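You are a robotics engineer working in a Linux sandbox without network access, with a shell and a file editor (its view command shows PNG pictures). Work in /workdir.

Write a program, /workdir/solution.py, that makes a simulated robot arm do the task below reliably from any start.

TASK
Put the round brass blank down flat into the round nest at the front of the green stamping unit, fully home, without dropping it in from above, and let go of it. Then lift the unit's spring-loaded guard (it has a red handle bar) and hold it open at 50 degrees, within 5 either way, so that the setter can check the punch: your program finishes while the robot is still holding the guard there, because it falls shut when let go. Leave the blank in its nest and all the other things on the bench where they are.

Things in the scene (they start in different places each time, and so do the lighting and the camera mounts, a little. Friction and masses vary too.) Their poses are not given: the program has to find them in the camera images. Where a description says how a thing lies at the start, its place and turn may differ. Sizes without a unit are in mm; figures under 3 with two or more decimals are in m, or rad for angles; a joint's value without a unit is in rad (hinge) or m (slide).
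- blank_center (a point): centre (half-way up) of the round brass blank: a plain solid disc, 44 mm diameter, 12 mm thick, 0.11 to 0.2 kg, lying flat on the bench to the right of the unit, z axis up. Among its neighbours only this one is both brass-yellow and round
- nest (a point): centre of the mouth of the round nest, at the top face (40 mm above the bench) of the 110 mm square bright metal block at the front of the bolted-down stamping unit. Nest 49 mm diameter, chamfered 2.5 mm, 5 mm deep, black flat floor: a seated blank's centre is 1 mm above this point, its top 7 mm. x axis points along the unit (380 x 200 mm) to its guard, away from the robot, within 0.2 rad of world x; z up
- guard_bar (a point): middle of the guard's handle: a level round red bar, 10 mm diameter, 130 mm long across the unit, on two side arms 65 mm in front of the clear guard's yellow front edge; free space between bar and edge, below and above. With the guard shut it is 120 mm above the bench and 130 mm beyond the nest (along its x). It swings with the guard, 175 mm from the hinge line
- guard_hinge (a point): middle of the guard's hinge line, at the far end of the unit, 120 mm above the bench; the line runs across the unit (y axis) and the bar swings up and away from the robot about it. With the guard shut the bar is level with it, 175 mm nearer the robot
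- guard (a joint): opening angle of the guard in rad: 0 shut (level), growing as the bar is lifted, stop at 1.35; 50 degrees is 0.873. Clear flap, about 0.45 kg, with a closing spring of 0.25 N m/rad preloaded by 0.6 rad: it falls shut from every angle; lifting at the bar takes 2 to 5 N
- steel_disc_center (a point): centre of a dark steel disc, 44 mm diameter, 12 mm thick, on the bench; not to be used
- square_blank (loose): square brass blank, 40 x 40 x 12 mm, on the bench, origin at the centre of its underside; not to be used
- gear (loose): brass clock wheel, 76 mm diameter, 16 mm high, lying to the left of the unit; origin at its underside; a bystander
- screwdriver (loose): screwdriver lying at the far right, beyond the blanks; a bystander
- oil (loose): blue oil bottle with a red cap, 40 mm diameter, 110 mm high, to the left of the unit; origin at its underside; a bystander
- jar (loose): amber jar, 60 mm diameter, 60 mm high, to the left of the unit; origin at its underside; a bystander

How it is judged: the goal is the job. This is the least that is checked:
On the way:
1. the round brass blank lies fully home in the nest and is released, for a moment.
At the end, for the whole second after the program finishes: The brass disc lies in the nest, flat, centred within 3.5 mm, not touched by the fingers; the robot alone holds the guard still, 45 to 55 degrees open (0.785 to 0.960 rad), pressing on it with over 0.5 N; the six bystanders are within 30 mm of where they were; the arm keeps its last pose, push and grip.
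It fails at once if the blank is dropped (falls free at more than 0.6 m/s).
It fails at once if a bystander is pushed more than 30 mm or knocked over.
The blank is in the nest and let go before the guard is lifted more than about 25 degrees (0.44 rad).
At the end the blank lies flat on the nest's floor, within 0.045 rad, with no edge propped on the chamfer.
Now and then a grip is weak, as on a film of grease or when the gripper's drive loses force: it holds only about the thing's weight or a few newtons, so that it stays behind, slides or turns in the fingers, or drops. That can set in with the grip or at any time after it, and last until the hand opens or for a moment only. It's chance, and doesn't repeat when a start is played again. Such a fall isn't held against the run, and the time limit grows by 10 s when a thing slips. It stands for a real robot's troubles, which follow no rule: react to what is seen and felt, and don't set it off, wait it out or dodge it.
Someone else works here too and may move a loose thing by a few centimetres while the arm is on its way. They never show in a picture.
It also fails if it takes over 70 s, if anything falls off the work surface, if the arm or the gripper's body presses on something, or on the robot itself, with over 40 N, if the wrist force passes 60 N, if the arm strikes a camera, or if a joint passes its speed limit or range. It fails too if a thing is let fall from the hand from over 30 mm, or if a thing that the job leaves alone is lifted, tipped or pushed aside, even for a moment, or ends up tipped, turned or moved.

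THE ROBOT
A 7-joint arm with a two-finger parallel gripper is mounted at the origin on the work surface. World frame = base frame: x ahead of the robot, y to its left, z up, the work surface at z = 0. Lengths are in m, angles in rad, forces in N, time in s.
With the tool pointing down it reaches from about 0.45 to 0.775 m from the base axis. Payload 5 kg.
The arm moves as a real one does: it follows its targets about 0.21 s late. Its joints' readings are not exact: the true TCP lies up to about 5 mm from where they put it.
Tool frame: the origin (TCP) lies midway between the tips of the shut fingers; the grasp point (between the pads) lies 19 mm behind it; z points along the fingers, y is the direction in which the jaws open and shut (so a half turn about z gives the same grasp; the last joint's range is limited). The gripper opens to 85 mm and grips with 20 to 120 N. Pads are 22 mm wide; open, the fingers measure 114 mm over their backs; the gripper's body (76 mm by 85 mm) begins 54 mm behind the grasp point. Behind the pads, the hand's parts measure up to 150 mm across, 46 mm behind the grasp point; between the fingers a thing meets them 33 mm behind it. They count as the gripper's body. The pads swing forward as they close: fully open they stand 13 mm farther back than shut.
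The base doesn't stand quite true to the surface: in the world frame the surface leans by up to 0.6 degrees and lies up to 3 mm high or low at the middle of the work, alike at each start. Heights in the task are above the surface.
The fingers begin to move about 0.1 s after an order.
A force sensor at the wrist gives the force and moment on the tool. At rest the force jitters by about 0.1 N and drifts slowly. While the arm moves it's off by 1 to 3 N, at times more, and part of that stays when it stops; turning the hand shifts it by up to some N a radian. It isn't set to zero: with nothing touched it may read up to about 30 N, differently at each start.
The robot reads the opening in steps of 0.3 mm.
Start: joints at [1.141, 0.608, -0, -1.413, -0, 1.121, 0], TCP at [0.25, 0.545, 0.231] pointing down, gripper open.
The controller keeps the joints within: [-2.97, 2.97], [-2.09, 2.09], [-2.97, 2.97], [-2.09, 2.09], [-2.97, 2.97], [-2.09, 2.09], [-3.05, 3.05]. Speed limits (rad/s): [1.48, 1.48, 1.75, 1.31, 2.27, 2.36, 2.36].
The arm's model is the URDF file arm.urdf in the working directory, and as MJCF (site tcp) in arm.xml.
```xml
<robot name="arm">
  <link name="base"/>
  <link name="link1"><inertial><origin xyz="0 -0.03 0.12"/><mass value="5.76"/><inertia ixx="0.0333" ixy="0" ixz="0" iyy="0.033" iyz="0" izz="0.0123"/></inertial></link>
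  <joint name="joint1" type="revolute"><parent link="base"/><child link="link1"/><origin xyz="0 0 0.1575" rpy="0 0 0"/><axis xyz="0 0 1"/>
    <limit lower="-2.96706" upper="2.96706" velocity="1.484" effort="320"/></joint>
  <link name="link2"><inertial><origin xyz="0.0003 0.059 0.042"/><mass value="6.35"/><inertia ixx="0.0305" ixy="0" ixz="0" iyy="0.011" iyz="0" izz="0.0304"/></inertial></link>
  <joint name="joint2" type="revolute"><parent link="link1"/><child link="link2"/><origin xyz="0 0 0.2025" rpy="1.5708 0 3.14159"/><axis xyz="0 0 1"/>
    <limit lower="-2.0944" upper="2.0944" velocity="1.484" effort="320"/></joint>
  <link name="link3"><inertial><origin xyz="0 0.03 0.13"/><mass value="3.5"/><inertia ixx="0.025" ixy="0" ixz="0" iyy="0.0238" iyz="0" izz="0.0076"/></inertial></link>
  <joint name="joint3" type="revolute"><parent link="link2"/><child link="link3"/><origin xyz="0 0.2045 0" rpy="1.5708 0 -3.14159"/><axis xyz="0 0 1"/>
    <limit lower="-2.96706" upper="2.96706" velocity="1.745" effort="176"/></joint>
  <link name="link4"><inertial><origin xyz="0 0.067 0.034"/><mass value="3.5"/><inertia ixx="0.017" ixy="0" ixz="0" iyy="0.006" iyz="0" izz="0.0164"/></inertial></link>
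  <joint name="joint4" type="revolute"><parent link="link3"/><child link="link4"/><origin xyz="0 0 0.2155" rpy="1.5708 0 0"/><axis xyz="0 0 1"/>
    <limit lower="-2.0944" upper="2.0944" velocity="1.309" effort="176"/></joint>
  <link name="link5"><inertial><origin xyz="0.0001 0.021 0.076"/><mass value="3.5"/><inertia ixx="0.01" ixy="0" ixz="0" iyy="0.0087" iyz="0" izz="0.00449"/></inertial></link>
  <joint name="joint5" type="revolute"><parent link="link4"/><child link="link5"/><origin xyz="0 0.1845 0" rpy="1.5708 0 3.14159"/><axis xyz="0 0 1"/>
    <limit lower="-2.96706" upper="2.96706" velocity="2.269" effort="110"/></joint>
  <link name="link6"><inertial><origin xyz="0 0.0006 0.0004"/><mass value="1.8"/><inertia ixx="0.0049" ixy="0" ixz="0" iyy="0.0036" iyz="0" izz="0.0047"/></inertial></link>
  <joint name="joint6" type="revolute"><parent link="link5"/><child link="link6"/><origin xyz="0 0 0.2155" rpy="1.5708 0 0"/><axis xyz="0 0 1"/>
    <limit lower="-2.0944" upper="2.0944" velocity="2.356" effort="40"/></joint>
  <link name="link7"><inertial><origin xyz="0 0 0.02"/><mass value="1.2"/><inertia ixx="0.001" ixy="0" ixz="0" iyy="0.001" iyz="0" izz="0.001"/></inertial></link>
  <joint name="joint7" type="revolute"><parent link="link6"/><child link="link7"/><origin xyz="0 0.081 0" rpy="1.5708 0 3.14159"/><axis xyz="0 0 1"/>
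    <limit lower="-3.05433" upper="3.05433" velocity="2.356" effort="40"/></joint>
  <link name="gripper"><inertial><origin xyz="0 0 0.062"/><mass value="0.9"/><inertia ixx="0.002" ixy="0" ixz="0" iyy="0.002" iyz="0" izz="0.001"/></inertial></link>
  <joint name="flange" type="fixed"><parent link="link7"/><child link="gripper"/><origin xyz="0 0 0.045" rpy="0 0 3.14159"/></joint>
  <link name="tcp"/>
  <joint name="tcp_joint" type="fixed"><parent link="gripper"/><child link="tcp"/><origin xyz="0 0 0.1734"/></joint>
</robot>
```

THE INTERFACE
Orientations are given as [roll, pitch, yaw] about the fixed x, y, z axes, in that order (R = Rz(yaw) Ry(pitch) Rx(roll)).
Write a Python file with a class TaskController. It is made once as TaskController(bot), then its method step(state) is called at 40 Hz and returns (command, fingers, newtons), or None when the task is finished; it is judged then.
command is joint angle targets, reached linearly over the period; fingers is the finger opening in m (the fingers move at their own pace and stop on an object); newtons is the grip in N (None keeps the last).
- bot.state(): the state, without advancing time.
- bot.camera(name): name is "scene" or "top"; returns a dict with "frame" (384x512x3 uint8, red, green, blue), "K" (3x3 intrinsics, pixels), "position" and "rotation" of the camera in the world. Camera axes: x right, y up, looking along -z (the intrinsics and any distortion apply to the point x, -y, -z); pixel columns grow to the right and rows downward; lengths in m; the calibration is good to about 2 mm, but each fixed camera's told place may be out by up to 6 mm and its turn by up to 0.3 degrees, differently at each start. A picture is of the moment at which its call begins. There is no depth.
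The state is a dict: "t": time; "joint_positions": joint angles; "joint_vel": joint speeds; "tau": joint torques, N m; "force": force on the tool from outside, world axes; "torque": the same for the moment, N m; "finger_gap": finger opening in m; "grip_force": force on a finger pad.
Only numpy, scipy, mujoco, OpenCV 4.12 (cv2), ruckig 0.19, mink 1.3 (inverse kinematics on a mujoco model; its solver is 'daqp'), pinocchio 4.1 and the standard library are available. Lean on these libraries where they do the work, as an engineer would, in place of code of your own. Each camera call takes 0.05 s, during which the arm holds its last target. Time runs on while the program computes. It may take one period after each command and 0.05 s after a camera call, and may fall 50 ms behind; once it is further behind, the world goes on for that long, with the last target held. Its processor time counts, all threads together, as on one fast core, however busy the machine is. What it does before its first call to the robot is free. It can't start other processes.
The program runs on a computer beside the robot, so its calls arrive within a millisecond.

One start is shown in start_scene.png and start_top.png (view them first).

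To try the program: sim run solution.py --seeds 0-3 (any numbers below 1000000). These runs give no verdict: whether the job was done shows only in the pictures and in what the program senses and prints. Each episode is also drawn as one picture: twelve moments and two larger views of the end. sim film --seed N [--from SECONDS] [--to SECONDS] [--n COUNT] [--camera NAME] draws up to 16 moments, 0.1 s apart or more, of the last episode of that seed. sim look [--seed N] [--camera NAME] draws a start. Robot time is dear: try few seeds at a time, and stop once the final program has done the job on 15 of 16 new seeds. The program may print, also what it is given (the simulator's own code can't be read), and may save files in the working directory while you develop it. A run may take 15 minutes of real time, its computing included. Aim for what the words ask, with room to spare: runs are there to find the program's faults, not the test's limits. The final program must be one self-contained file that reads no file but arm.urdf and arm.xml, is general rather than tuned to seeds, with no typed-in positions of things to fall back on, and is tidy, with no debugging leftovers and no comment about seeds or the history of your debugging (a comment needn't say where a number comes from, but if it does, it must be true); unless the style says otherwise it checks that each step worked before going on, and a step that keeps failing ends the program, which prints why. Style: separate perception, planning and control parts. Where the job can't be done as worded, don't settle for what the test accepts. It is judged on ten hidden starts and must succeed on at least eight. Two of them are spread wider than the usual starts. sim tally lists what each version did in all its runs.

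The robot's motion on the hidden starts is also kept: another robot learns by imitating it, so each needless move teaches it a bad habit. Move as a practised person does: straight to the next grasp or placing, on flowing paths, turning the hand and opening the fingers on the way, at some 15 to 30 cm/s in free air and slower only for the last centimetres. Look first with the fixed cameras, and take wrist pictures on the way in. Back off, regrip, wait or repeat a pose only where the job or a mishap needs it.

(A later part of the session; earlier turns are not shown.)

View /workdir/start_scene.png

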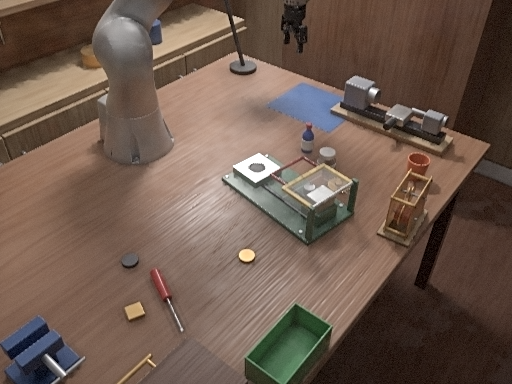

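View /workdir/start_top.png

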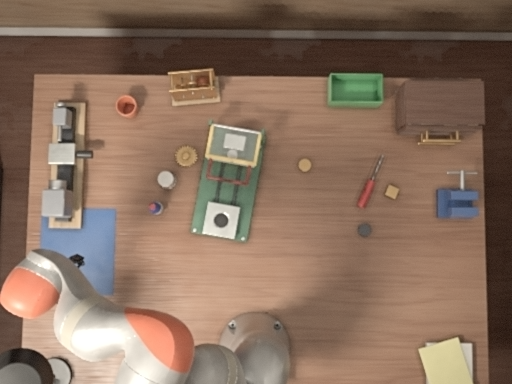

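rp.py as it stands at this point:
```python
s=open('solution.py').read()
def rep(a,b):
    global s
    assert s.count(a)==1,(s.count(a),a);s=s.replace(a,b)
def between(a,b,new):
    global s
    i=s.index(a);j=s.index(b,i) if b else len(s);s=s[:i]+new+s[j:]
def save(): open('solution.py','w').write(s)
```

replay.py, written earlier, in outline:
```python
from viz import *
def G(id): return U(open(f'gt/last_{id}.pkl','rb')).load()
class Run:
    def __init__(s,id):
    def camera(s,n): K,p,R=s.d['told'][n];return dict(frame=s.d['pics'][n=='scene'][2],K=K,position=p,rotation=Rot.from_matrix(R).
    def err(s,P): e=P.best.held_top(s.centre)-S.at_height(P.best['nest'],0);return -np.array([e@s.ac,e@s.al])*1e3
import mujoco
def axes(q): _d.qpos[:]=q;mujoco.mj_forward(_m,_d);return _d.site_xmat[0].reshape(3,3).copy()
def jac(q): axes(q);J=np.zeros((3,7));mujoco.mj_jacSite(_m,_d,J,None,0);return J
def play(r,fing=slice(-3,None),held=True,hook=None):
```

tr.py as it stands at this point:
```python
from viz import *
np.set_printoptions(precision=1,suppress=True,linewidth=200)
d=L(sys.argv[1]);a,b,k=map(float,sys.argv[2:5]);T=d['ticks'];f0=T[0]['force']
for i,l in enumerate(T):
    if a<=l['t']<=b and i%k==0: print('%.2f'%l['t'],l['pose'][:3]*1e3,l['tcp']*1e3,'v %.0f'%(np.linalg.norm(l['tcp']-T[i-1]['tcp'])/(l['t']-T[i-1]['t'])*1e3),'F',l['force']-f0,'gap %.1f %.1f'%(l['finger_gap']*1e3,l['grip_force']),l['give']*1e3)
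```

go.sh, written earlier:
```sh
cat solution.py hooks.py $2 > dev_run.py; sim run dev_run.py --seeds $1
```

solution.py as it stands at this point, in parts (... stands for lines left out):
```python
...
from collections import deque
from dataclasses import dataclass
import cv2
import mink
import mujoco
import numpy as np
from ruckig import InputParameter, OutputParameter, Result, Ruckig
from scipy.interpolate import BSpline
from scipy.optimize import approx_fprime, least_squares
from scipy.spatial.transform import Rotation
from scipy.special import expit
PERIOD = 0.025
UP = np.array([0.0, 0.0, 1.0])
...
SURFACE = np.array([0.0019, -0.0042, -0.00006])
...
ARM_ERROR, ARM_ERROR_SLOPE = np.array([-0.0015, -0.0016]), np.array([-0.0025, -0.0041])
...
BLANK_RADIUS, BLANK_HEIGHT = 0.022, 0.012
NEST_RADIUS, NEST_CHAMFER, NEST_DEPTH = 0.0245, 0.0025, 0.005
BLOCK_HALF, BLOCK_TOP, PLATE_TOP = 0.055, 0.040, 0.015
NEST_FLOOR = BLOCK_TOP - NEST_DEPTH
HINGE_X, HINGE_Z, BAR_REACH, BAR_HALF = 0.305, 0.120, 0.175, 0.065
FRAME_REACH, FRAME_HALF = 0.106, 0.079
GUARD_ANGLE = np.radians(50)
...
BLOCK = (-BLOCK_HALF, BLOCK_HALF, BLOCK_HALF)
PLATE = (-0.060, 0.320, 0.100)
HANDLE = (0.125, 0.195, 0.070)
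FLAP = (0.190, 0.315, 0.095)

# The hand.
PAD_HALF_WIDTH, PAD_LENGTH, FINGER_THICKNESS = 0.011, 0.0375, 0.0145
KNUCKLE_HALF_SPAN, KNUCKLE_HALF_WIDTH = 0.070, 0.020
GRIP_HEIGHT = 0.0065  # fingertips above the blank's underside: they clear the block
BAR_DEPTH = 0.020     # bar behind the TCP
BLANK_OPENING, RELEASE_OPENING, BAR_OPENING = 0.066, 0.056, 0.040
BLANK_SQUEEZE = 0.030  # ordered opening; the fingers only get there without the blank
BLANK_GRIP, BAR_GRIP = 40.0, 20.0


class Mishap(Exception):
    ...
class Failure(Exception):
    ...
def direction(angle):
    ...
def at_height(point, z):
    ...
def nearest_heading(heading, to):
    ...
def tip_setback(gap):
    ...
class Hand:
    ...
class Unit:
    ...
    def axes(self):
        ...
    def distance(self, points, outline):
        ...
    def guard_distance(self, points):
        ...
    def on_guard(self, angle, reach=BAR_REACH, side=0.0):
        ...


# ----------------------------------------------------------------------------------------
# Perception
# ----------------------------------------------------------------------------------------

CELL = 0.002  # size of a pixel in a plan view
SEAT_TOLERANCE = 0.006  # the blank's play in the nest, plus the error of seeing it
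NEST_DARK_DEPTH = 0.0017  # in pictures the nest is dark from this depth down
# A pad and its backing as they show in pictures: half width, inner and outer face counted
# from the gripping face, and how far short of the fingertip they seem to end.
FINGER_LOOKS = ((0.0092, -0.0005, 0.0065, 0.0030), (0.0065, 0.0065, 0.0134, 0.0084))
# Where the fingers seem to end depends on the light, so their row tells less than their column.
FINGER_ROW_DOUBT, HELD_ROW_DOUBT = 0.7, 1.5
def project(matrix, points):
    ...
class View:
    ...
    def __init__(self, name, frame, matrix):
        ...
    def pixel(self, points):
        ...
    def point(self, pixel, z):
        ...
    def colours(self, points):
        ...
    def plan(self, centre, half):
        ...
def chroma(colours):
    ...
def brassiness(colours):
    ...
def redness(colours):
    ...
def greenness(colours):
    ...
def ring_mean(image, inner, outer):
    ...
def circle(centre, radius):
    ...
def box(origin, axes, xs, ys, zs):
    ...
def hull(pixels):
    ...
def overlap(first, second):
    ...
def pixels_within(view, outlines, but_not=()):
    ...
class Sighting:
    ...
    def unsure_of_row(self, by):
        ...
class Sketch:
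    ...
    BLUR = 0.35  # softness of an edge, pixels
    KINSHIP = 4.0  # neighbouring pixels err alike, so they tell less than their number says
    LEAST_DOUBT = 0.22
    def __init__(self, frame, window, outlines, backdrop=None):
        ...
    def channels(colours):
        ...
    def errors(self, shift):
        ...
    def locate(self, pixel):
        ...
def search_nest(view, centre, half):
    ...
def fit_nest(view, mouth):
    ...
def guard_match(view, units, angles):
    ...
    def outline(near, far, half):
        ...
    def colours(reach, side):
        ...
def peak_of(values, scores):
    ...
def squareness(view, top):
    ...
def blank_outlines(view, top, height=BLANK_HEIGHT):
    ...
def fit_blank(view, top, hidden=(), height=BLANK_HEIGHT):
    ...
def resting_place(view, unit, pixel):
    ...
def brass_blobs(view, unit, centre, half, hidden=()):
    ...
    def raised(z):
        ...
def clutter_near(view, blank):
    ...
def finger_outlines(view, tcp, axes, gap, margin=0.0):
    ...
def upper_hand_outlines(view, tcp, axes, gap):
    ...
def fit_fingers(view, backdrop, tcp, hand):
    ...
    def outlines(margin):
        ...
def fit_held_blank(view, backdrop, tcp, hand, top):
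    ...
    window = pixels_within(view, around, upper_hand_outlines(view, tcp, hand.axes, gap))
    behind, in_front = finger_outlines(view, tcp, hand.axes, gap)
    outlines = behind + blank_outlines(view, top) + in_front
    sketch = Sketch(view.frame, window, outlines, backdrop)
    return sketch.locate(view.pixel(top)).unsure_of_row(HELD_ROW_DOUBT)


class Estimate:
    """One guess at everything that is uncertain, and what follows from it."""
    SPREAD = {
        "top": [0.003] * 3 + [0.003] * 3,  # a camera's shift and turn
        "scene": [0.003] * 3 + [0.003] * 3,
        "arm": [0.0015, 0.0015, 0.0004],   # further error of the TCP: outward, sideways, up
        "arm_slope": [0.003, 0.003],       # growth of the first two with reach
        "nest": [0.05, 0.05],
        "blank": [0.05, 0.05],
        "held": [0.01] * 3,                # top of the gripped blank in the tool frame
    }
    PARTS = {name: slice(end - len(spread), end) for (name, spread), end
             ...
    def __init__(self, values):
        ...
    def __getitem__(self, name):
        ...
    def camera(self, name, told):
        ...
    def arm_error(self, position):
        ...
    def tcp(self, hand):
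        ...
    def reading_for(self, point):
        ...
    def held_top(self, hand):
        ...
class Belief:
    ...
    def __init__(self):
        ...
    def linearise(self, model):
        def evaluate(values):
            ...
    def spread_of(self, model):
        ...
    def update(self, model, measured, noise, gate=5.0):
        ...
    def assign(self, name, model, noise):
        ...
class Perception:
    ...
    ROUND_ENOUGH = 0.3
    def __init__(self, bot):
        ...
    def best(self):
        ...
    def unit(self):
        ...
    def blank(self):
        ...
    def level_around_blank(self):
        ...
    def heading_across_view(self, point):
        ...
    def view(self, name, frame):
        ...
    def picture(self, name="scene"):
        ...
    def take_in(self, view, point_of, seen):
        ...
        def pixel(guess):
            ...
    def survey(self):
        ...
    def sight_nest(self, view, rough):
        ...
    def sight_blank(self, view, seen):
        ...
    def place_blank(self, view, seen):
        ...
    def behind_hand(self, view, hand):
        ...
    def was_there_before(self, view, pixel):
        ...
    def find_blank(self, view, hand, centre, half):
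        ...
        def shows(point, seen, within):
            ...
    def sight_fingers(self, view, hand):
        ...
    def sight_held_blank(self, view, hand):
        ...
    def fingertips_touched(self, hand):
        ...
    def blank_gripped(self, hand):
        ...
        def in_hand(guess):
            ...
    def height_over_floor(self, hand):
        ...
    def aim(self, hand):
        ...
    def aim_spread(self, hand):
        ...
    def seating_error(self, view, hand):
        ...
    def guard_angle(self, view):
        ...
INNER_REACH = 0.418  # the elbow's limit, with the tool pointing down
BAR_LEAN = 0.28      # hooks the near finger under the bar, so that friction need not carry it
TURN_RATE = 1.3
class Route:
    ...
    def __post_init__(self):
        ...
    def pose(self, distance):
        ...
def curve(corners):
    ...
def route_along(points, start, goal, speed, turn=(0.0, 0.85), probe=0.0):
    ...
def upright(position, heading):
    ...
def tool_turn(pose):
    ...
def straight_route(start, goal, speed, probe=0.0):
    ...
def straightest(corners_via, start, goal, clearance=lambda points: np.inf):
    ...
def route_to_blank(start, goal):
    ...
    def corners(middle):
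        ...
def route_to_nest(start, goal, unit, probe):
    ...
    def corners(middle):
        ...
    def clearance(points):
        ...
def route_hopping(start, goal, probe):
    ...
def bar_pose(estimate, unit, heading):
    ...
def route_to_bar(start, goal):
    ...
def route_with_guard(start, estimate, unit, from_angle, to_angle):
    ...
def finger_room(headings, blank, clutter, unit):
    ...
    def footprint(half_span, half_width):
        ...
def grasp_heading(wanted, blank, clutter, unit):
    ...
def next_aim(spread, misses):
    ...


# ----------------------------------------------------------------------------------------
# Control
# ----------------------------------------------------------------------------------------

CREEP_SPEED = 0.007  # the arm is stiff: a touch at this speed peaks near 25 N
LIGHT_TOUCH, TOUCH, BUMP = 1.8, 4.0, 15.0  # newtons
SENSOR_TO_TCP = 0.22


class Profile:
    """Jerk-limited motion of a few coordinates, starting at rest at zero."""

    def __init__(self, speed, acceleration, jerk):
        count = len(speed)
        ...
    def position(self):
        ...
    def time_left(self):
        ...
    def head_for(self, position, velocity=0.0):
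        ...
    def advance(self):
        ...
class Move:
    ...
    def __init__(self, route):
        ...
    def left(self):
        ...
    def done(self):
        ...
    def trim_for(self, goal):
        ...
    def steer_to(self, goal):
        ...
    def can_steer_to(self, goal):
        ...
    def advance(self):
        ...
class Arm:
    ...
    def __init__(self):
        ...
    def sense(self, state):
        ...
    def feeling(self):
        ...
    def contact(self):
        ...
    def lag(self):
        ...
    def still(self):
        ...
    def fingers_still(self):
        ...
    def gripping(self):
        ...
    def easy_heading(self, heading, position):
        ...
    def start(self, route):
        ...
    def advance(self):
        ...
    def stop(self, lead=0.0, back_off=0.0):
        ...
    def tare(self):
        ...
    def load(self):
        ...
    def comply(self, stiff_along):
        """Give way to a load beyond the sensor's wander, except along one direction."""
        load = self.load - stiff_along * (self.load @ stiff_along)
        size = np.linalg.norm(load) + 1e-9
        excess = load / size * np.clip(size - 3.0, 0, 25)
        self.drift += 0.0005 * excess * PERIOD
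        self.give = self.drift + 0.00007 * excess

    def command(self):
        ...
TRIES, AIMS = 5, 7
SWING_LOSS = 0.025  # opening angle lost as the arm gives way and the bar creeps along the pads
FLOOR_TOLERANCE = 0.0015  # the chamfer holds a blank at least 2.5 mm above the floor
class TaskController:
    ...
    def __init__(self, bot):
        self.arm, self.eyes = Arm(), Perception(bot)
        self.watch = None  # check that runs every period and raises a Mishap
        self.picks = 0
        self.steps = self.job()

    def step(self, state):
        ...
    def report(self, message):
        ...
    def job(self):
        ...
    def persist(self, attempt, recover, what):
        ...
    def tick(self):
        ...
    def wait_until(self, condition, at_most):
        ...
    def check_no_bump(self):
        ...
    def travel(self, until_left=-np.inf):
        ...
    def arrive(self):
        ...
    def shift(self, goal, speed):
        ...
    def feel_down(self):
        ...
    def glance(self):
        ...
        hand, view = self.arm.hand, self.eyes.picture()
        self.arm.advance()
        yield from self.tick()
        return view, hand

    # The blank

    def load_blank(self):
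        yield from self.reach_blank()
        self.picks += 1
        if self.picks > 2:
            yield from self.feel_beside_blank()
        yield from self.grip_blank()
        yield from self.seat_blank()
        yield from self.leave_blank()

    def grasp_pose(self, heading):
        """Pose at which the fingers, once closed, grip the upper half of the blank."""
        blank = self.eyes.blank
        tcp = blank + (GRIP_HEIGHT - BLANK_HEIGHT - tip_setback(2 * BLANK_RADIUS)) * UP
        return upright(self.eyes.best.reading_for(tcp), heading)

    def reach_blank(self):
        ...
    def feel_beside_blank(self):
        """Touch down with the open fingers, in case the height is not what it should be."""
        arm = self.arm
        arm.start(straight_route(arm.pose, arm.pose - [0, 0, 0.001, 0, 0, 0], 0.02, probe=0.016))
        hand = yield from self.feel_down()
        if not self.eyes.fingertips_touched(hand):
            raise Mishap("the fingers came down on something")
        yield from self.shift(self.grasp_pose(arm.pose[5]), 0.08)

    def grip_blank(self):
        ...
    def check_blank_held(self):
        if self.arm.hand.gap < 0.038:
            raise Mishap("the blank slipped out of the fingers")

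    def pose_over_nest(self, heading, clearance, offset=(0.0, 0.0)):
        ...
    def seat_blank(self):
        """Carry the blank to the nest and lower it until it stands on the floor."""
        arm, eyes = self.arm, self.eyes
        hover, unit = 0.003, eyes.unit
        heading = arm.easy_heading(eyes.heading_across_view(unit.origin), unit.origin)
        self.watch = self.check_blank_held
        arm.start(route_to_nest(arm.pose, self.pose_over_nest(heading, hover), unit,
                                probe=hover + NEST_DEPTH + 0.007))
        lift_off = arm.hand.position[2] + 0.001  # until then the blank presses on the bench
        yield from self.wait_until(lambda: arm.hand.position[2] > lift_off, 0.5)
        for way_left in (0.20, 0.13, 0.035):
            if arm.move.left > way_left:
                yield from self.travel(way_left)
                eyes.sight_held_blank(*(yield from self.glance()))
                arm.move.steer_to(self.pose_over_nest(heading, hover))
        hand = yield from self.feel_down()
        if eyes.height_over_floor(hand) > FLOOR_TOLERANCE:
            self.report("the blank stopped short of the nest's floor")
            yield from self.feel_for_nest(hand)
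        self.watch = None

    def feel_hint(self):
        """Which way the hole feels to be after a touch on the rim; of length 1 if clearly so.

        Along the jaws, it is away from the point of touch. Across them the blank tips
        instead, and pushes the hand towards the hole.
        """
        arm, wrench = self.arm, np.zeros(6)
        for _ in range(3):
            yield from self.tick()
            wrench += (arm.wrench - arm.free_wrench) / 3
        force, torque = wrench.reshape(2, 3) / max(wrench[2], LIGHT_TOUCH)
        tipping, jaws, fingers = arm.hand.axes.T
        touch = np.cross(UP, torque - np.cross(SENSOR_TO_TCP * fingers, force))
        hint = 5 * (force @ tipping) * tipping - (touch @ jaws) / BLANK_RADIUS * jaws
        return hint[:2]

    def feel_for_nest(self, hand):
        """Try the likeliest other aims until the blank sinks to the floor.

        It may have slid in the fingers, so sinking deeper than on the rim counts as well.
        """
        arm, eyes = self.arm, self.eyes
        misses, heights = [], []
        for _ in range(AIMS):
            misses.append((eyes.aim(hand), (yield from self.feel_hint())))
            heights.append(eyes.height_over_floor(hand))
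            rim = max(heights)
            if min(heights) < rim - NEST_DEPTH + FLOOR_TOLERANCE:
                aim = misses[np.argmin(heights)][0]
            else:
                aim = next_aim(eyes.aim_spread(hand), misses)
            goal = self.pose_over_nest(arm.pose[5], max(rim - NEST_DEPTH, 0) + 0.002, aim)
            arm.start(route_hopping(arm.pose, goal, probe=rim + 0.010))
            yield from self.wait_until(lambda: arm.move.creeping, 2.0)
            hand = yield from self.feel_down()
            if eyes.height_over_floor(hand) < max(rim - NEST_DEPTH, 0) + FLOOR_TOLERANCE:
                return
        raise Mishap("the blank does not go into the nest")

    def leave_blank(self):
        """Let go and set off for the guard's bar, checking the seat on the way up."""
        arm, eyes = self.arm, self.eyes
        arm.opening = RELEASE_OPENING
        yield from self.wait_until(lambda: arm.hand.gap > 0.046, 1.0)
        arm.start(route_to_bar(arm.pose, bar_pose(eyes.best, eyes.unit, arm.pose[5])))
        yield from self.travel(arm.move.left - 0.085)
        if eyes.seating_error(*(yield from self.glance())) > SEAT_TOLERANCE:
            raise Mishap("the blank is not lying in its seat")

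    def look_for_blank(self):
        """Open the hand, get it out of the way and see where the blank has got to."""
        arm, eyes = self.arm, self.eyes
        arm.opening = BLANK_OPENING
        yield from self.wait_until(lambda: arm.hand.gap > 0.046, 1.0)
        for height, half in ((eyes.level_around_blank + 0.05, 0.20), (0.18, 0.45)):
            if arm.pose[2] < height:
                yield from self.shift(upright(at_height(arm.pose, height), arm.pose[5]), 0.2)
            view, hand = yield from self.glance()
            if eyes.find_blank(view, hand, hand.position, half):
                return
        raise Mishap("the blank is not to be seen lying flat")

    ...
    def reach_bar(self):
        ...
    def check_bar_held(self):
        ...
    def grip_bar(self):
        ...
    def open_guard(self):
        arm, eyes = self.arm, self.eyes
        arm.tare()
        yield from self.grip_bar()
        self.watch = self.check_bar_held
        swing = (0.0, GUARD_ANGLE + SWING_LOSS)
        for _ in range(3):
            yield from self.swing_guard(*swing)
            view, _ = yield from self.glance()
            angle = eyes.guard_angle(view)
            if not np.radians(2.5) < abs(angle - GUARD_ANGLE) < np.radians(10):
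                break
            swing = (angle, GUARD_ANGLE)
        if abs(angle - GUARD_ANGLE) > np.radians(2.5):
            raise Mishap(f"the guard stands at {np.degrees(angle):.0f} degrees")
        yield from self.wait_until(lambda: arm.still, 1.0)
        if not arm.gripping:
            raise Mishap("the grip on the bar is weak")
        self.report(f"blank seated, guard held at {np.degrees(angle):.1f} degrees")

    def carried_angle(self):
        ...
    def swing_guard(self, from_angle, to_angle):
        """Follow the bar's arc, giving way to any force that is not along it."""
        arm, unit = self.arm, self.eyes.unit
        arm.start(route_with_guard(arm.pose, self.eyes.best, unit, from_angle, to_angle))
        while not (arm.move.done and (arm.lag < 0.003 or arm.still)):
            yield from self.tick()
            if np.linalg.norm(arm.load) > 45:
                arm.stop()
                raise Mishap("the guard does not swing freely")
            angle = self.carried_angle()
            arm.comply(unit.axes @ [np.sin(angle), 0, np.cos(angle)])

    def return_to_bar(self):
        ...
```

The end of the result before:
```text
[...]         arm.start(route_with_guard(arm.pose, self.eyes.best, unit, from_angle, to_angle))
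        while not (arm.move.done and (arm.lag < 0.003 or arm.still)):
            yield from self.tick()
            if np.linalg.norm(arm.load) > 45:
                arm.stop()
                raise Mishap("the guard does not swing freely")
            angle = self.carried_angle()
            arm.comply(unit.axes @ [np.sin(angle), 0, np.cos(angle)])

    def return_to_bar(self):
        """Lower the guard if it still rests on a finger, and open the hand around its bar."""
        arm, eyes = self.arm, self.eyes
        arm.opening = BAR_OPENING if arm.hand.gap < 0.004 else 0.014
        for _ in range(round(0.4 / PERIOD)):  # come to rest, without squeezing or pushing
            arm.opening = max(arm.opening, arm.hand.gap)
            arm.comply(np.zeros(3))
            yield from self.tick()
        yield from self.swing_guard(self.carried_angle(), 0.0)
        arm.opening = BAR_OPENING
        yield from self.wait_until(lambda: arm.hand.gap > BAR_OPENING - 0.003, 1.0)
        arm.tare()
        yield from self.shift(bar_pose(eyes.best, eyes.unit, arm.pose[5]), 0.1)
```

```bash
cd /workdir && cat > p27.py <<'E'
from rp import *
rep("SEAT_TOLERANCE = 0.006","SEAT_TOLERANCE = 0.007")
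rep('''LIGHT_TOUCH, TOUCH, BUMP = 1.8, 4.0, 15.0  # newtons
SENSOR_TO_TCP = 0.22
''','''LIGHT_TOUCH, TOUCH, BUMP, JAM = 1.8, 4.0, 15.0, 45.0  # newtons
SPRINGINESS, YIELDING = 0.00007, 0.0005  # how the arm gives way: m per N, and m/s per N
''')
rep('''KNUCKLE_HALF_SPAN, KNUCKLE_HALF_WIDTH = 0.070, 0.020
''','''KNUCKLE_HALF_SPAN, KNUCKLE_HALF_WIDTH = 0.070, 0.020
SENSOR_TO_TCP = 0.22
''')
rep("self.drift += 0.0005 * excess","self.drift += YIELDING * excess")
rep("self.drift + 0.00007 * excess","self.drift + SPRINGINESS * excess")
rep("np.linalg.norm(arm.load) > 45","np.linalg.norm(arm.load) > JAM")
rep('''class Estimate:
''','''def hint_from_rim(hand, wrench):
    """Which way the hole feels to be when the blank touches the rim; of length 1 if clearly so.

    Along the jaws, it is away from the point of touch. Across them the blank tips instead,
    and pushes the hand towards the hole.
    """
    force, torque = wrench.reshape(2, 3) / max(wrench[2], 2.0)
    tipping, jaws, fingers = hand.axes.T
    touch = np.cross(UP, torque - np.cross(SENSOR_TO_TCP * fingers, force))
    hint = 5 * (force @ tipping) * tipping - (touch @ jaws) / BLANK_RADIUS * jaws
    return hint[:2]


class Estimate:
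''')
between('''    def feel_hint(self):''','''    def feel_for_nest''','''    def feel_hint(self):
        """Hint from the touch just made, taken while its force is at the peak."""
        arm, wrenches = self.arm, []
        for _ in range(3):
            yield from self.tick()
            wrenches.append(arm.wrench - arm.free_wrench)
        return hint_from_rim(arm.hand, np.mean(wrenches, axis=0))

''')
rep('''        self.picks = 0
''','''        self.picks, self.carrying = 0, False
''')
between('''    def load_blank(self):''','''    def grasp_pose''','''    def load_blank(self):
        if not self.carrying:
            yield from self.reach_blank()
            self.picks += 1
            if self.picks > 2:
                yield from self.feel_beside_blank()
            yield from self.grip_blank()
        yield from self.seat_blank()
        yield from self.leave_blank()

''')
rep('''        if self.arm.hand.gap < 0.038:
            raise''','''        if self.arm.hand.gap < 0.038:
            self.carrying = False
            raise''')
rep('''        self.watch = self.check_blank_held
''','''        self.watch, self.carrying = self.check_blank_held, True
''')
rep('''        hand = yield from self.feel_down()
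        if eyes.height_over_floor(hand) > FLOOR_TOLERANCE:
            self.report("the blank stopped short of the nest's floor")
            yield from self.feel_for_nest(hand)
        self.watch = None
''','''        self.carrying = False
        hand = yield from self.feel_down()
        if eyes.height_over_floor(hand) > FLOOR_TOLERANCE:
            self.report("the blank stopped short of the nest's floor")
            hand = yield from self.feel_for_nest(hand)
        self.report(f"floor felt, {1000 * eyes.height_over_floor(hand):+.1f} mm from its level")
        self.watch = None
''')
rep('''+ FLOOR_TOLERANCE:
                return
''','''+ FLOOR_TOLERANCE:
                return hand
''')
rep('''        """Open the hand, get it out of the way and see where the blank has got to."""
        arm, eyes = self.arm, self.eyes
''','''        """Open the hand, get it out of the way and see where the blank has got to."""
        if self.carrying:
            return
        arm, eyes = self.arm, self.eyes
''')
rep('''            raise Mishap("the blank is not lying in its seat")
''','''            raise Mishap("the blank is not lying in its seat")
        self.report("the blank lies in its seat")
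''')
rep('''f"blank seated, guard held at''','''f"the guard is held at''')
save()
E
python p27.py; awk 'length>100' solution.py; cp solution.py final_a.py; sim run solution.py --seeds 100-103
```

```text
seed 100: ran (17.38 s, 0.13 s of it while the program computed)
  peaks (forces smoothed over 0.04 s; joint_speed as a share of its limit): {'wrist_N': 19.51, 'joint_speed': 0.57}
  printed:
    5.0 s: the blank slipped out of the fingers
    10.5 s: floor felt, +0.3 mm from its level
    11.5 s: the blank lies in its seat
    16.1 s: the guard is held at 50.0 degrees
seed 101: ran (15.73 s, 0.13 s of it while the program computed)
  peaks (forces smoothed over 0.04 s; joint_speed as a share of its limit): {'wrist_N': 16.0, 'joint_speed': 0.53}
  printed:
    9.4 s: floor felt, +0.2 mm from its level
    10.4 s: the blank lies in its seat
    14.4 s: the guard is held at 49.8 degrees
seed 102: ran (15.91 s, 0.11 s of it while the program computed)
  peaks (forces smoothed over 0.04 s; joint_speed as a share of its limit): {'wrist_N': 17.43, 'joint_speed': 0.58}; upsets: ['blank was moved 26 mm at 3.7 s']
  printed:
    9.6 s: floor felt, +0.3 mm from its level
    10.6 s: the blank lies in its seat
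    14.6 s: the guard is held at 49.7 degrees
seed 103: ran (13.8 s, 0.15 s of it while the program computed)
  peaks (forces smoothed over 0.04 s; joint_speed as a share of its limit): {'wrist_N': 21.31, 'joint_speed': 0.47}; upsets: ['blank was moved 18 mm at 2.8 s']
  printed:
    7.5 s: floor felt, +0.4 mm from its level
    8.5 s: the blank lies in its seat
    12.5 s: the guard is held at 49.8 degrees
seed 100 drawn, picture: /workdir/pics/film_84_100.png
seed 101 drawn, picture: /workdir/pics/film_84_101.png
seed 102 drawn, picture: /workdir/pics/film_84_102.png
seed 103 drawn, picture: /workdir/pics/film_84_103.png
4 run
```

View /workdir/pics/film_84_100.png

```bash
cd /workdir && sim run solution.py --seeds 104-107
```

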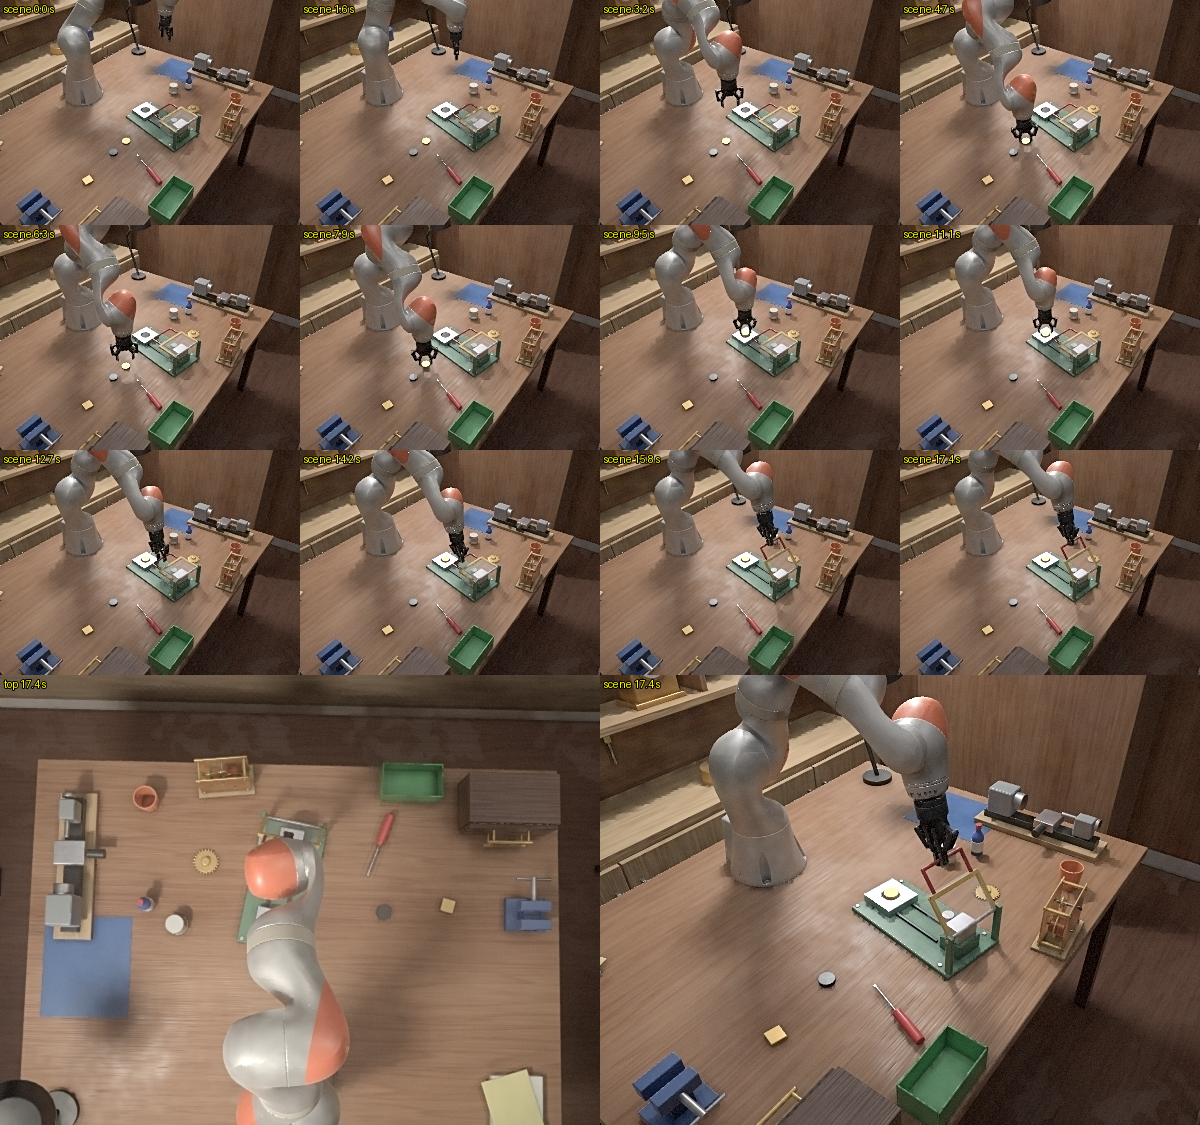

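```text
seed 104: ran (17.45 s, 0.15 s of it while the program computed)
  peaks (forces smoothed over 0.04 s; joint_speed as a share of its limit): {'wrist_N': 17.83, 'joint_speed': 0.56}
  printed:
    8.4 s: the blank stopped short of the nest's floor
    11.1 s: floor felt, +0.5 mm from its level
    12.1 s: the blank lies in its seat
    16.1 s: the guard is held at 49.4 degrees
seed 105: ran (16.42 s, 0.14 s of it while the program computed)
  peaks (forces smoothed over 0.04 s; joint_speed as a share of its limit): {'wrist_N': 19.21, 'joint_speed': 0.52}; upsets: ['blank was moved 29 mm at 4.2 s']
  printed:
    9.9 s: floor felt, -0.0 mm from its level
    10.9 s: the blank lies in its seat
    15.1 s: the guard is held at 49.7 degrees
seed 106: ran (14.67 s, 0.12 s of it while the program computed)
  peaks (forces smoothed over 0.04 s; joint_speed as a share of its limit): {'wrist_N': 22.29, 'joint_speed': 0.46}
  printed:
    8.3 s: floor felt, +0.2 mm from its level
    9.3 s: the blank lies in its seat
    13.4 s: the guard is held at 49.9 degrees
seed 107: ran (19.41 s, 0.16 s of it while the program computed)
  peaks (forces smoothed over 0.04 s; joint_speed as a share of its limit): {'wrist_N': 18.4, 'joint_speed': 0.45}
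  printed:
    8.3 s: the blank stopped short of the nest's floor
    13.1 s: floor felt, +0.1 mm from its level
    14.1 s: the blank lies in its seat
    18.1 s: the guard is held at 49.9 degrees
seed 104 drawn, picture: /workdir/pics/film_88_104.png
seed 105 drawn, picture: /workdir/pics/film_88_105.png
seed 106 drawn, picture: /workdir/pics/film_88_106.png
seed 107 drawn, picture: /workdir/pics/film_88_107.png
4 run
```

```bash
cd /workdir && sh go.sh 104,107 truth2.py | grep -v drawn
```

```text
seed 104: ran (17.59 s, 0.12 s of it while the program computed)
  peaks (forces smoothed over 0.04 s; joint_speed as a share of its limit): {'wrist_N': 19.44, 'joint_speed': 0.44}
  printed:
    8.4 s: the blank stopped short of the nest's floor
    11.0 s: floor felt, +0.4 mm from its level
    16.2 s: the blank lies in its seat
    0.0 nest 0.27,-0.17~0.22 | 0.0 nest 2.56,3.78~0.24 | 0.0 blan -0.72,-0.60~0.25 | 3.8 fing -0.23,-0.50~0.75 | 4.0 fing 0.01,-0.12~0.78 | 4.3 fing -0.02,-0.32~0.74 | 6.8 held 0.19,-0.18~1.53 | 7.1 held 0.30,-0.05~1.53 | 7.5 held 0.02,0.59~1.53 | TOUCH 8.4 above floor 5.24 off [-0. -0.] | hint [-0.1  0.6] | TOUCH 9.4 above floor 5.24 off [-2.   2.5] | hint [ 1.1 -0.2] | TOUCH 11.0 above floor 0.41 off [2.5 2. ] | WALLS towards camera aim 1.3 (gap 5.7), across aim 0.4 (gap 5.6) | SEAT 1.5 [ 1.4 -0.6] | weight 0.2 off [-7.7 12. ] | barF close [-0.5  0.9 -0.3] max 31 end 1 gap 56.1 kin 2.2
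    id 374765 nest [464.  171.4] blank [ 454.3 -319.5   12. ] arm [ 0.3 -0.5  0. ] held [-0.4 -0.1 -7.1] cpu [223.6  35.2  33.5  22.2]
seed 107: ran (17.86 s, 0.08 s of it while the program computed)
  peaks (forces smoothed over 0.04 s; joint_speed as a share of its limit): {'wrist_N': 21.67, 'joint_speed': 0.45}
  printed:
    8.2 s: the blank stopped short of the nest's floor
    10.8 s: floor felt, +0.0 mm from its level
    16.5 s: the blank lies in its seat
    0.0 nest -0.29,-0.05~0.23 | 0.0 nest 2.71,2.17~0.24 | 0.0 blan 0.38,-0.71~0.23 | 3.9 fing -0.97,1.97~0.75 | 4.1 fing -0.02,0.65~0.74 | 4.4 fing 0.01,0.35~0.75 | 6.5 held 0.16,-0.18~1.52 | 6.8 held 0.16,-0.32~1.52 | 7.2 held 0.11,0.06~1.52 | TOUCH 8.2 above floor 4.77 off [-0. -0.] | hint [-1.3  0.2] | TOUCH 9.1 above floor 5.03 off [-2.5  2. ] | hint [1.2 0.4] | TOUCH 10.8 above floor 0.04 off [-0.   4.5] | WALLS towards camera aim -2.2 (gap 5.7), across aim 0.3 (gap 5.5) | SEAT 1.1 [ 0.9 -0.6] | weight -0.1 off [-46.7  -8. ] | barF close [-0.2 -0.1 -0.4] max 28 end 2 gap 56.1 kin 2.2
    id 385794 nest [470.1  16.3] blank [ 467.3 -360.6   12. ] arm [ 1.3 -0.8 -0. ] held [-0.4 -0.1 -7.1] cpu [241.1  35.7  29.6  23.9]
2 run
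```

```bash
cd /workdir && cp data/last_374765.pkl data/last_385794.pkl gt/ && cat > an19.py <<'E'
from replay import *
ims=[]
for r in RUNS:
    if r.id not in sys.argv[1:]: continue
    P=play(r);print(r.id,r.err(P));d=r.d
    def crop(v,p,outl,Z=10,h=(20,17)):
        u0,v0=(v.pixel(p)-h).astype(int);im=cv2.resize(v.frame[v0:v0+2*h[1],u0:u0+2*h[0],::-1].astype('u1'),None,fx=Z,fy=Z,interpolation=cv2.INTER_NEAREST)
        for o,c in outl: cv2.polylines(im,[((S.hull(o)-[u0,v0]+.5)*Z).astype('i4')],True,c,1)
        return im
    m=S.at_height(P.best['nest'],.04)
    for k in(0,1):
        v=P.view(d['pics'][k][1],d['pics'][k][2]);ims.append(crop(v,m,[(v.pixel(S.circle(m,.0245)),(255,0,255))]))
    for t,n,fr,h,_ in r.held[-2:]:
        v=P.view(n,fr);top=P.best.held_top(h);b,f=S.finger_outlines(v,P.best.tcp(h),h.axes,.044);ims.append(crop(v,top,[(o,(0,255,0)) for o in b+f]+[(S.blank_outlines(v,top)[1],(0,0,255))]))
cv2.imwrite('/tmp/n.png',grid(ims,4))
E
python an19.py 374765 385794 369901
```

View /tmp/n.png

```text
369901 [-0.6  1.3]
374765 [-2.8  1.4]
385794 [-2.6  1.3]
```

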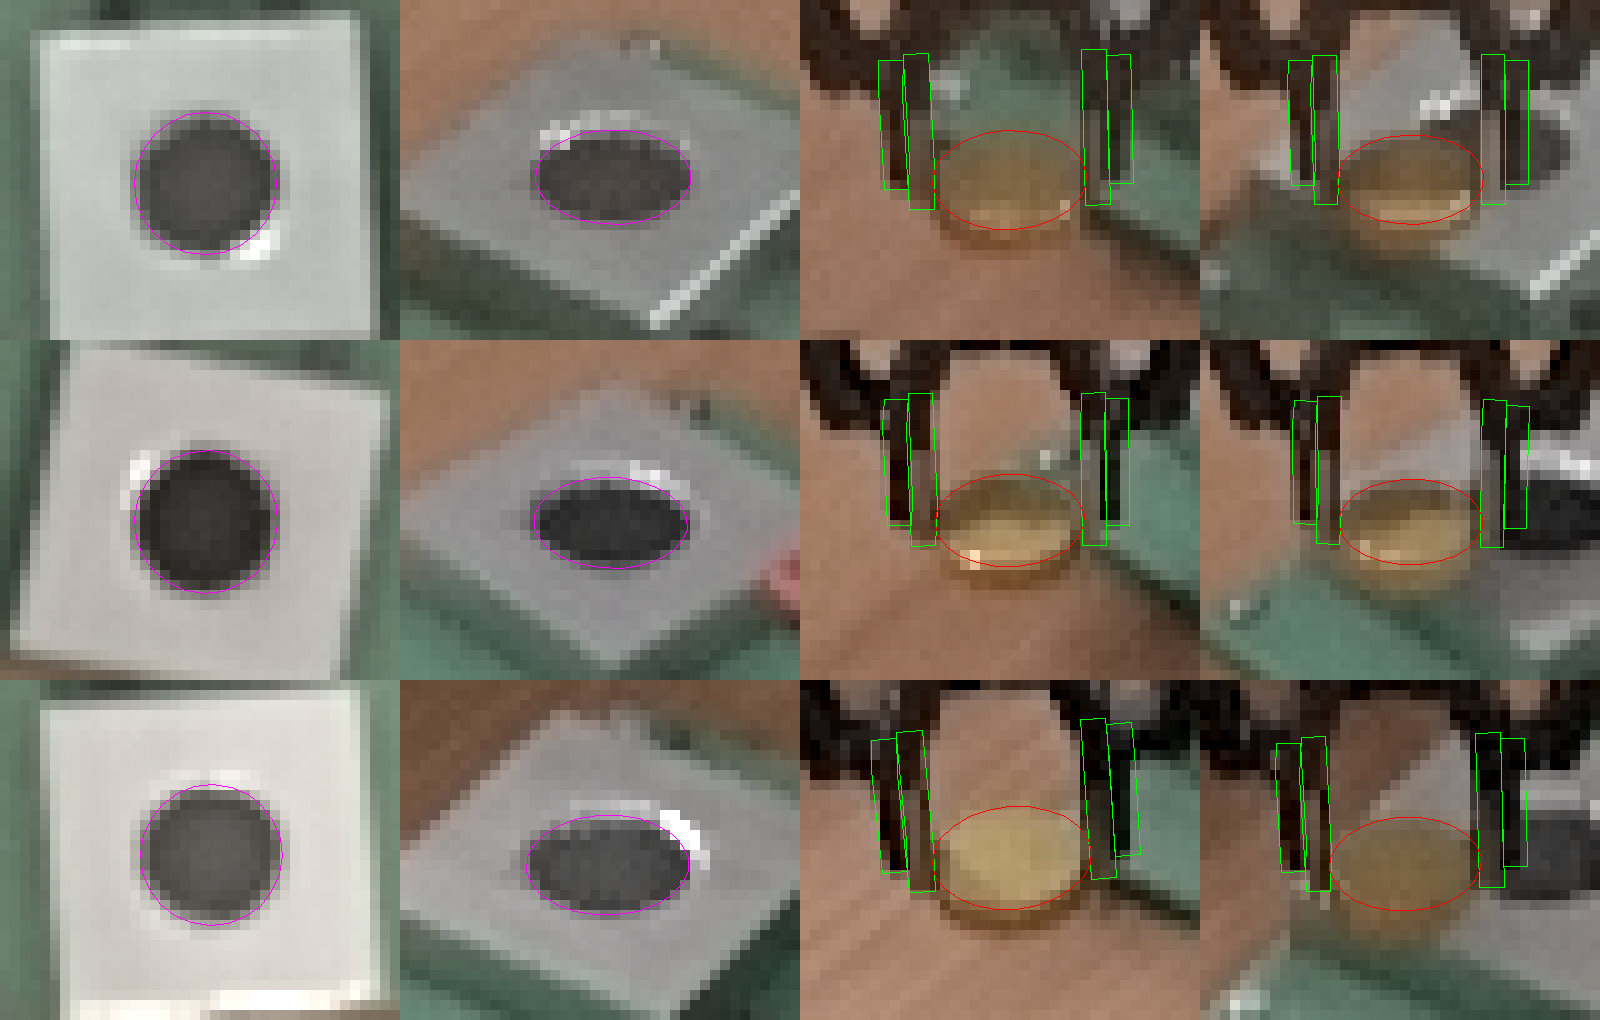

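```bash
cd /workdir && cat > an20.py <<'E'
from replay import *
for r in RUNS:
    P=play(r);d=r.d;out=[]
    for t,n,fr,h,_ in d['pics'][2:]:
        v=P.view(n,fr);l=r.T.get(round(t,3));vel=jac(l['joint_positions'])@l['joint_vel'];sc=np.linalg.norm(v.pixel(P.best.tcp(h)+r.ac*1e-3)-v.pixel(P.best.tcp(h)))
        if .038<h.gap<.046: top=P.best.held_top(h);s=S.fit_held_blank(v,P.backdrop,P.best.tcp(h),h,top);e=s.pixel-v.pixel(top);k='H'
        elif h.gap>.05 and h.position[2]<.17:
            s=S.fit_fingers(v,P.backdrop,P.best.tcp(h),h);k='F'
            if s is None: continue
            e=s.pixel-v.pixel(P.best.tcp(h))
        else: continue
        out.append('%s%.1f %+.1f(v%+.0f)'%(k,t,e[0]/sc,vel@r.ac*1e3))
    se=[e for e in d['ev'] if e.startswith('SEAT')]
    o=np.array(se[-1][se[-1].index('[')+1:-1].split(),float) if se else np.zeros(2)
    print(r.id,'err',r.err(P),'seat across %.1f'%(o@r.ac[:2]),' '.join(out))
E
python an20.py; python tr.py 374765 7.2 11.4 4
```

```text
369901 err [-0.6  1.3] seat across 1.2 F4.1 -0.0(v-85) F4.3 -0.0(v-58) F4.5 -0.1(v-8) H7.1 -0.7(v+99) H7.3 +0.7(v+100) H7.7 +0.4(v+89) F14.7 -0.8(v+31) F14.8 -0.9(v+44)
371207 err [-1.   0.1] seat across 0.0 F3.8 -0.0(v-62) F4.0 -0.1(v-43) F4.3 +0.1(v-15) H6.6 -0.2(v+64) H6.8 +0.1(v+90) H7.2 +0.3(v+108) F14.3 +0.1(v+25) F14.4 +0.3(v+38)
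374765 err [-2.8  1.4] seat across 0.8 F3.7 -0.1(v-133) F3.9 -0.0(v-83) F4.2 -0.0(v-28) H6.7 +0.0(v+149) H7.0 +0.5(v+152) H7.4 +0.0(v+139) F16.2 -1.2(v+25) F16.2 -1.3(v+38)
374831 err [-0.5 -0.4] seat across 0.6 F3.5 -0.1(v-107) F3.7 +0.2(v-73) F4.0 +0.3(v-23) H5.8 +0.0(v+96) H6.1 -0.3(v+103) H6.5 -0.1(v+91) F13.6 +0.3(v+30) F13.7 +0.1(v+47)
374848 err [-0.1  0.9] seat across 2.2 F3.1 +0.5(v-129) F3.4 +0.1(v-75) F3.6 +0.0(v+15) H5.3 -0.4(v+121) H5.6 -0.9(v+148) H6.0 +0.1(v+136) F13.1 +0.1(v+32) F13.1 +0.2(v+48)
381736 err [ 0.8 -1.1] seat across 0.9 F3.8 +0.0(v-136) F4.1 +0.1(v-0) F4.3 +0.1(v-4) H6.4 -0.9(v+133) H6.6 -1.1(v+137) H7.0 +1.6(v+123) F14.1 -0.1(v+23) F14.2 -0.2(v+32)
385794 err [-2.6  1.3] seat across 0.3 F3.9 -0.1(v-132) F4.1 -0.0(v-92) F4.3 -0.0(v-23) H6.4 +0.1(v+159) H6.7 +0.2(v+156) H7.1 +0.2(v+143) F16.4 -1.2(v+29) F16.5 -1.6(v+44)
386228 err [-0.2 -0.5] seat across -0.0 F4.3 +1.2(v-180) F4.5 +0.2(v-117) F4.8 -1.1(v-17) H7.7 -0.6(v+148) H8.0 -0.4(v+148) H8.4 +0.2(v+118) F15.4 +0.3(v+22) F15.5 -0.4(v+35)
391552 err [-0.6  2.2] seat across -0.6 F3.6 +0.4(v-214) F3.8 -0.2(v-134) F4.1 -0.3(v-34) H6.0 +0.4(v+206) H6.3 -0.1(v+203) H6.7 -0.3(v+175) H8.2 +1.2(v+1) F15.4 +0.3(v+24) F15.4 +0.3(v+34)
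396501 err [1.  0.1] seat across 0.3 F3.8 +1.3(v-169) F4.1 +0.1(v-112) F4.3 -0.6(v-37) H6.5 -0.4(v+185) H6.8 -1.1(v+192) H7.2 -0.2(v+172) H8.7 -2.5(v+2) F14.9 +1.5(v+25) F15.0 +0.5(v+34)
401166 err [0.8 0.3] seat across 0.7 F4.4 -0.2(v-151) F4.7 -0.1(v-97) F4.9 +0.1(v-36) H8.0 +0.1(v+152) H8.3 -0.2(v+145) H8.7 +0.7(v+138) H10.1 +0.1(v-1) H11.3 -0.3(v-2) F18.0 -0.2(v+23) F18.1 -0.3(v+37)
404063 err [ 0.5 -0.4] seat across 1.2 F3.9 +0.2(v-70) F4.2 +0.3(v-41) F4.4 -0.0(v-19) H7.0 -1.0(v+69) H7.2 -0.4(v+68) H7.6 +0.9(v+62) F14.7 +0.1(v+34) F14.7 -0.0(v+48)
7.27 [463.9 125.8  66.8] [464.2  70.4  69.4] v 248 F [-1.3  0.1 -1.4] gap 41.3 40.6 [0. 0. 0.]
7.37 [464.2 145.3  63.9] [464.5  95.   68.5] v 243 F [-0.8  0.4 -2.9] gap 41.3 40.6 [0. 0. 0.]
7.52 [464.4 165.4  57.7] [464.8 128.6  65.5] v 205 F [-0.   1.6 -0.5] gap 41.3 40.6 [0. 0. 0.]
7.62 [464.5 171.9  52.4] [464.8 145.9  62.4] v 163 F [-0.2  0.7 -1.3] gap 41.3 40.6 [0. 0. 0.]
7.72 [464.6 173.3  48.8] [464.8 159.   58.3] v 121 F [-0.5  0.7 -1.5] gap 41.3 40.6 [0. 0. 0.]
7.82 [464.6 173.4  47.8] [464.6 166.9  53.9] v 74 F [-0.4  1.5 -2.1] gap 41.3 40.6 [0. 0. 0.]
7.92 [464.6 173.4  47.1] [464.5 170.7  50.7] v 38 F [-0.   0.3 -1.6] gap 41.3 40.6 [0. 0. 0.]
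8.02 [464.6 173.4  46.4] [464.5 172.3  48.8] v 19 F [-0.6 -0.1 -1.4] gap 41.3 40.6 [0. 0. 0.]
8.12 [464.6 173.4  45.7] [464.5 173.   47.6] v 12 F [-0.6 -0.1 -1.4] gap 41.3 40.6 [0. 0. 0.]
8.22 [464.6 173.4  45. ] [464.5 173.2  46.7] v 9 F [-0.5 -0.3 -1. ] gap 41.3 40.6 [0. 0. 0.]
8.32 [464.6 173.4  44.3] [464.5 173.3  45.9] v 7 F [-0.6 -0.3 -1.5] gap 41.3 40.6 [0. 0. 0.]
8.42 [464.5 173.4  45.6] [464.5 173.4  45.2] v 7 F [-1.2  0.2  1.5] gap 41.3 40.9 [0. 0. 0.]
8.52 [464.5 173.4  45.7] [464.6 173.4  44.8] v 1 F [-1.4  0.1  4.2] gap 41.3 41.2 [0. 0. 0.]
8.62 [464.4 173.5  47.5] [464.6 173.4  45.1] v 4 F [-0.6 -0.4  0.9] gap 41.3 40.8 [0. 0. 0.]
8.72 [463.2 175.1  49.1] [464.5 173.4  45.8] v 10 F [-0.7 -0.2 -1.5] gap 41.3 40.6 [0. 0. 0.]
8.82 [462.6 175.9  47.5] [464.1 173.8  47.3] v 17 F [-0.4 -0.6 -0.9] gap 41.3 40.6 [0. 0. 0.]
8.92 [462.6 175.9  46.7] [463.4 174.8  47.8] v 11 F [-0.7 -0.2 -1.1] gap 41.3 40.6 [0. 0. 0.]
9.02 [462.6 175.9  46. ] [462.9 175.4  47.4] v 8 F [-0.8  0.  -1.1] gap 41.3 40.6 [0. 0. 0.]
9.12 [462.6 175.9  45.3] [462.7 175.7  46.8] v 7 F [-0.8 -0.4 -1. ] gap 41.3 40.6 [0. 0. 0.]
9.22 [462.6 175.9  44.6] [462.6 175.8  46.2] v 7 F [-0.4 -0.2 -0.7] gap 41.3 40.6 [0. 0. 0.]
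9.32 [462.6 175.9  43.9] [462.5 175.9  45.5] v 7 F [-0.6 -0.1 -1. ] gap 41.3 40.6 [0. 0. 0.]
9.42 [462.6 175.9  45.6] [462.6 175.8  44.9] v 6 F [-0.3 -1.8  5.8] gap 41.3 41.3 [0. 0. 0.]
9.52 [462.6 175.9  46.2] [462.6 175.8  45. ] v 3 F [-1.  -0.8  3.2] gap 41.3 41.0 [0. 0. 0.]
9.62 [463.5 175.8  48.7] [462.6 175.9  45.4] v 6 F [-1.  -0.2 -1.3] gap 41.3 40.6 [0. 0. 0.]
9.72 [466.3 175.5  48.8] [462.7 175.8  46.5] v 15 F [-0.9 -0.4 -1.3] gap 41.3 40.6 [0. 0. 0.]
9.82 [467.1 175.4  47.3] [464.  175.7  47.8] v 19 F [-0.7 -0.2 -1.2] gap 41.3 40.6 [0. 0. 0.]
9.92 [467.1 175.4  46.6] [465.5 175.6  47.9] v 14 F [-0.4 -0.6 -1.4] gap 41.3 40.6 [0. 0. 0.]
10.02 [467.1 175.4  45.9] [466.4 175.5  47.4] v 9 F [-0.9 -0.5 -1.4] gap 41.3 40.6 [0. 0. 0.]
10.12 [467.1 175.4  45.2] [466.8 175.4  46.8] v 7 F [-0.8 -0.3 -1. ] gap 41.3 40.6 [0. 0. 0.]
10.22 [467.1 175.4  44.5] [466.9 175.4  46.1] v 7 F [-0.5 -0.2 -1.5] gap 41.3 40.6 [0. 0. 0.]
10.32 [467.1 175.4  43.8] [467.  175.4  45.4] v 7 F [-0.6 -0.3 -1.2] gap 41.3 40.6 [0. 0. 0.]
10.42 [467.1 175.4  43.1] [467.  175.4  44.7] v 7 F [-0.3 -0.2 -1.4] gap 41.3 40.6 [0. 0. 0.]
10.52 [467.1 175.4  42.4] [467.  175.4  44. ] v 7 F [-0.4 -0.1 -1.3] gap 41.3 40.6 [0. 0. 0.]
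10.62 [467.1 175.4  41.7] [467.  175.4  43.3] v 7 F [-0.3 -0.1 -1.4] gap 41.3 40.6 [0. 0. 0.]
10.72 [467.1 175.4  41. ] [467.  175.4  42.6] v 7 F [-0.7 -0.2 -1. ] gap 41.3 40.6 [0. 0. 0.]
10.82 [467.1 175.4  40.3] [467.  175.4  41.9] v 7 F [-0.5 -0.  -1.3] gap 41.3 40.6 [0. 0. 0.]
10.92 [467.1 175.4  39.6] [467.  175.4  41.2] v 7 F [-0.5 -0.2 -1.3] gap 41.3 40.6 [0. 0. 0.]
11.02 [467.1 175.4  38.9] [467.  175.4  40.5] v 7 F [-0.5 -0.2 -0.9] gap 41.3 40.7 [0. 0. 0.]
11.12 [467.  175.4  41.1] [467.1 175.4  40.2] v 1 F [-5.6 -1.8 21.9] gap 41.3 43.0 [0. 0. 0.]
11.22 [467.  175.4  41.3] [467.1 175.4  40.4] v 3 F [-1.2 -0.1  0.5] gap 41.3 40.9 [0. 0. 0.]
11.32 [467.  175.4  41.3] [467.  175.4  40.8] v 4 F [-0.6 -0.1 -1.6] gap 41.3 40.6 [0. 0. 0.]
```

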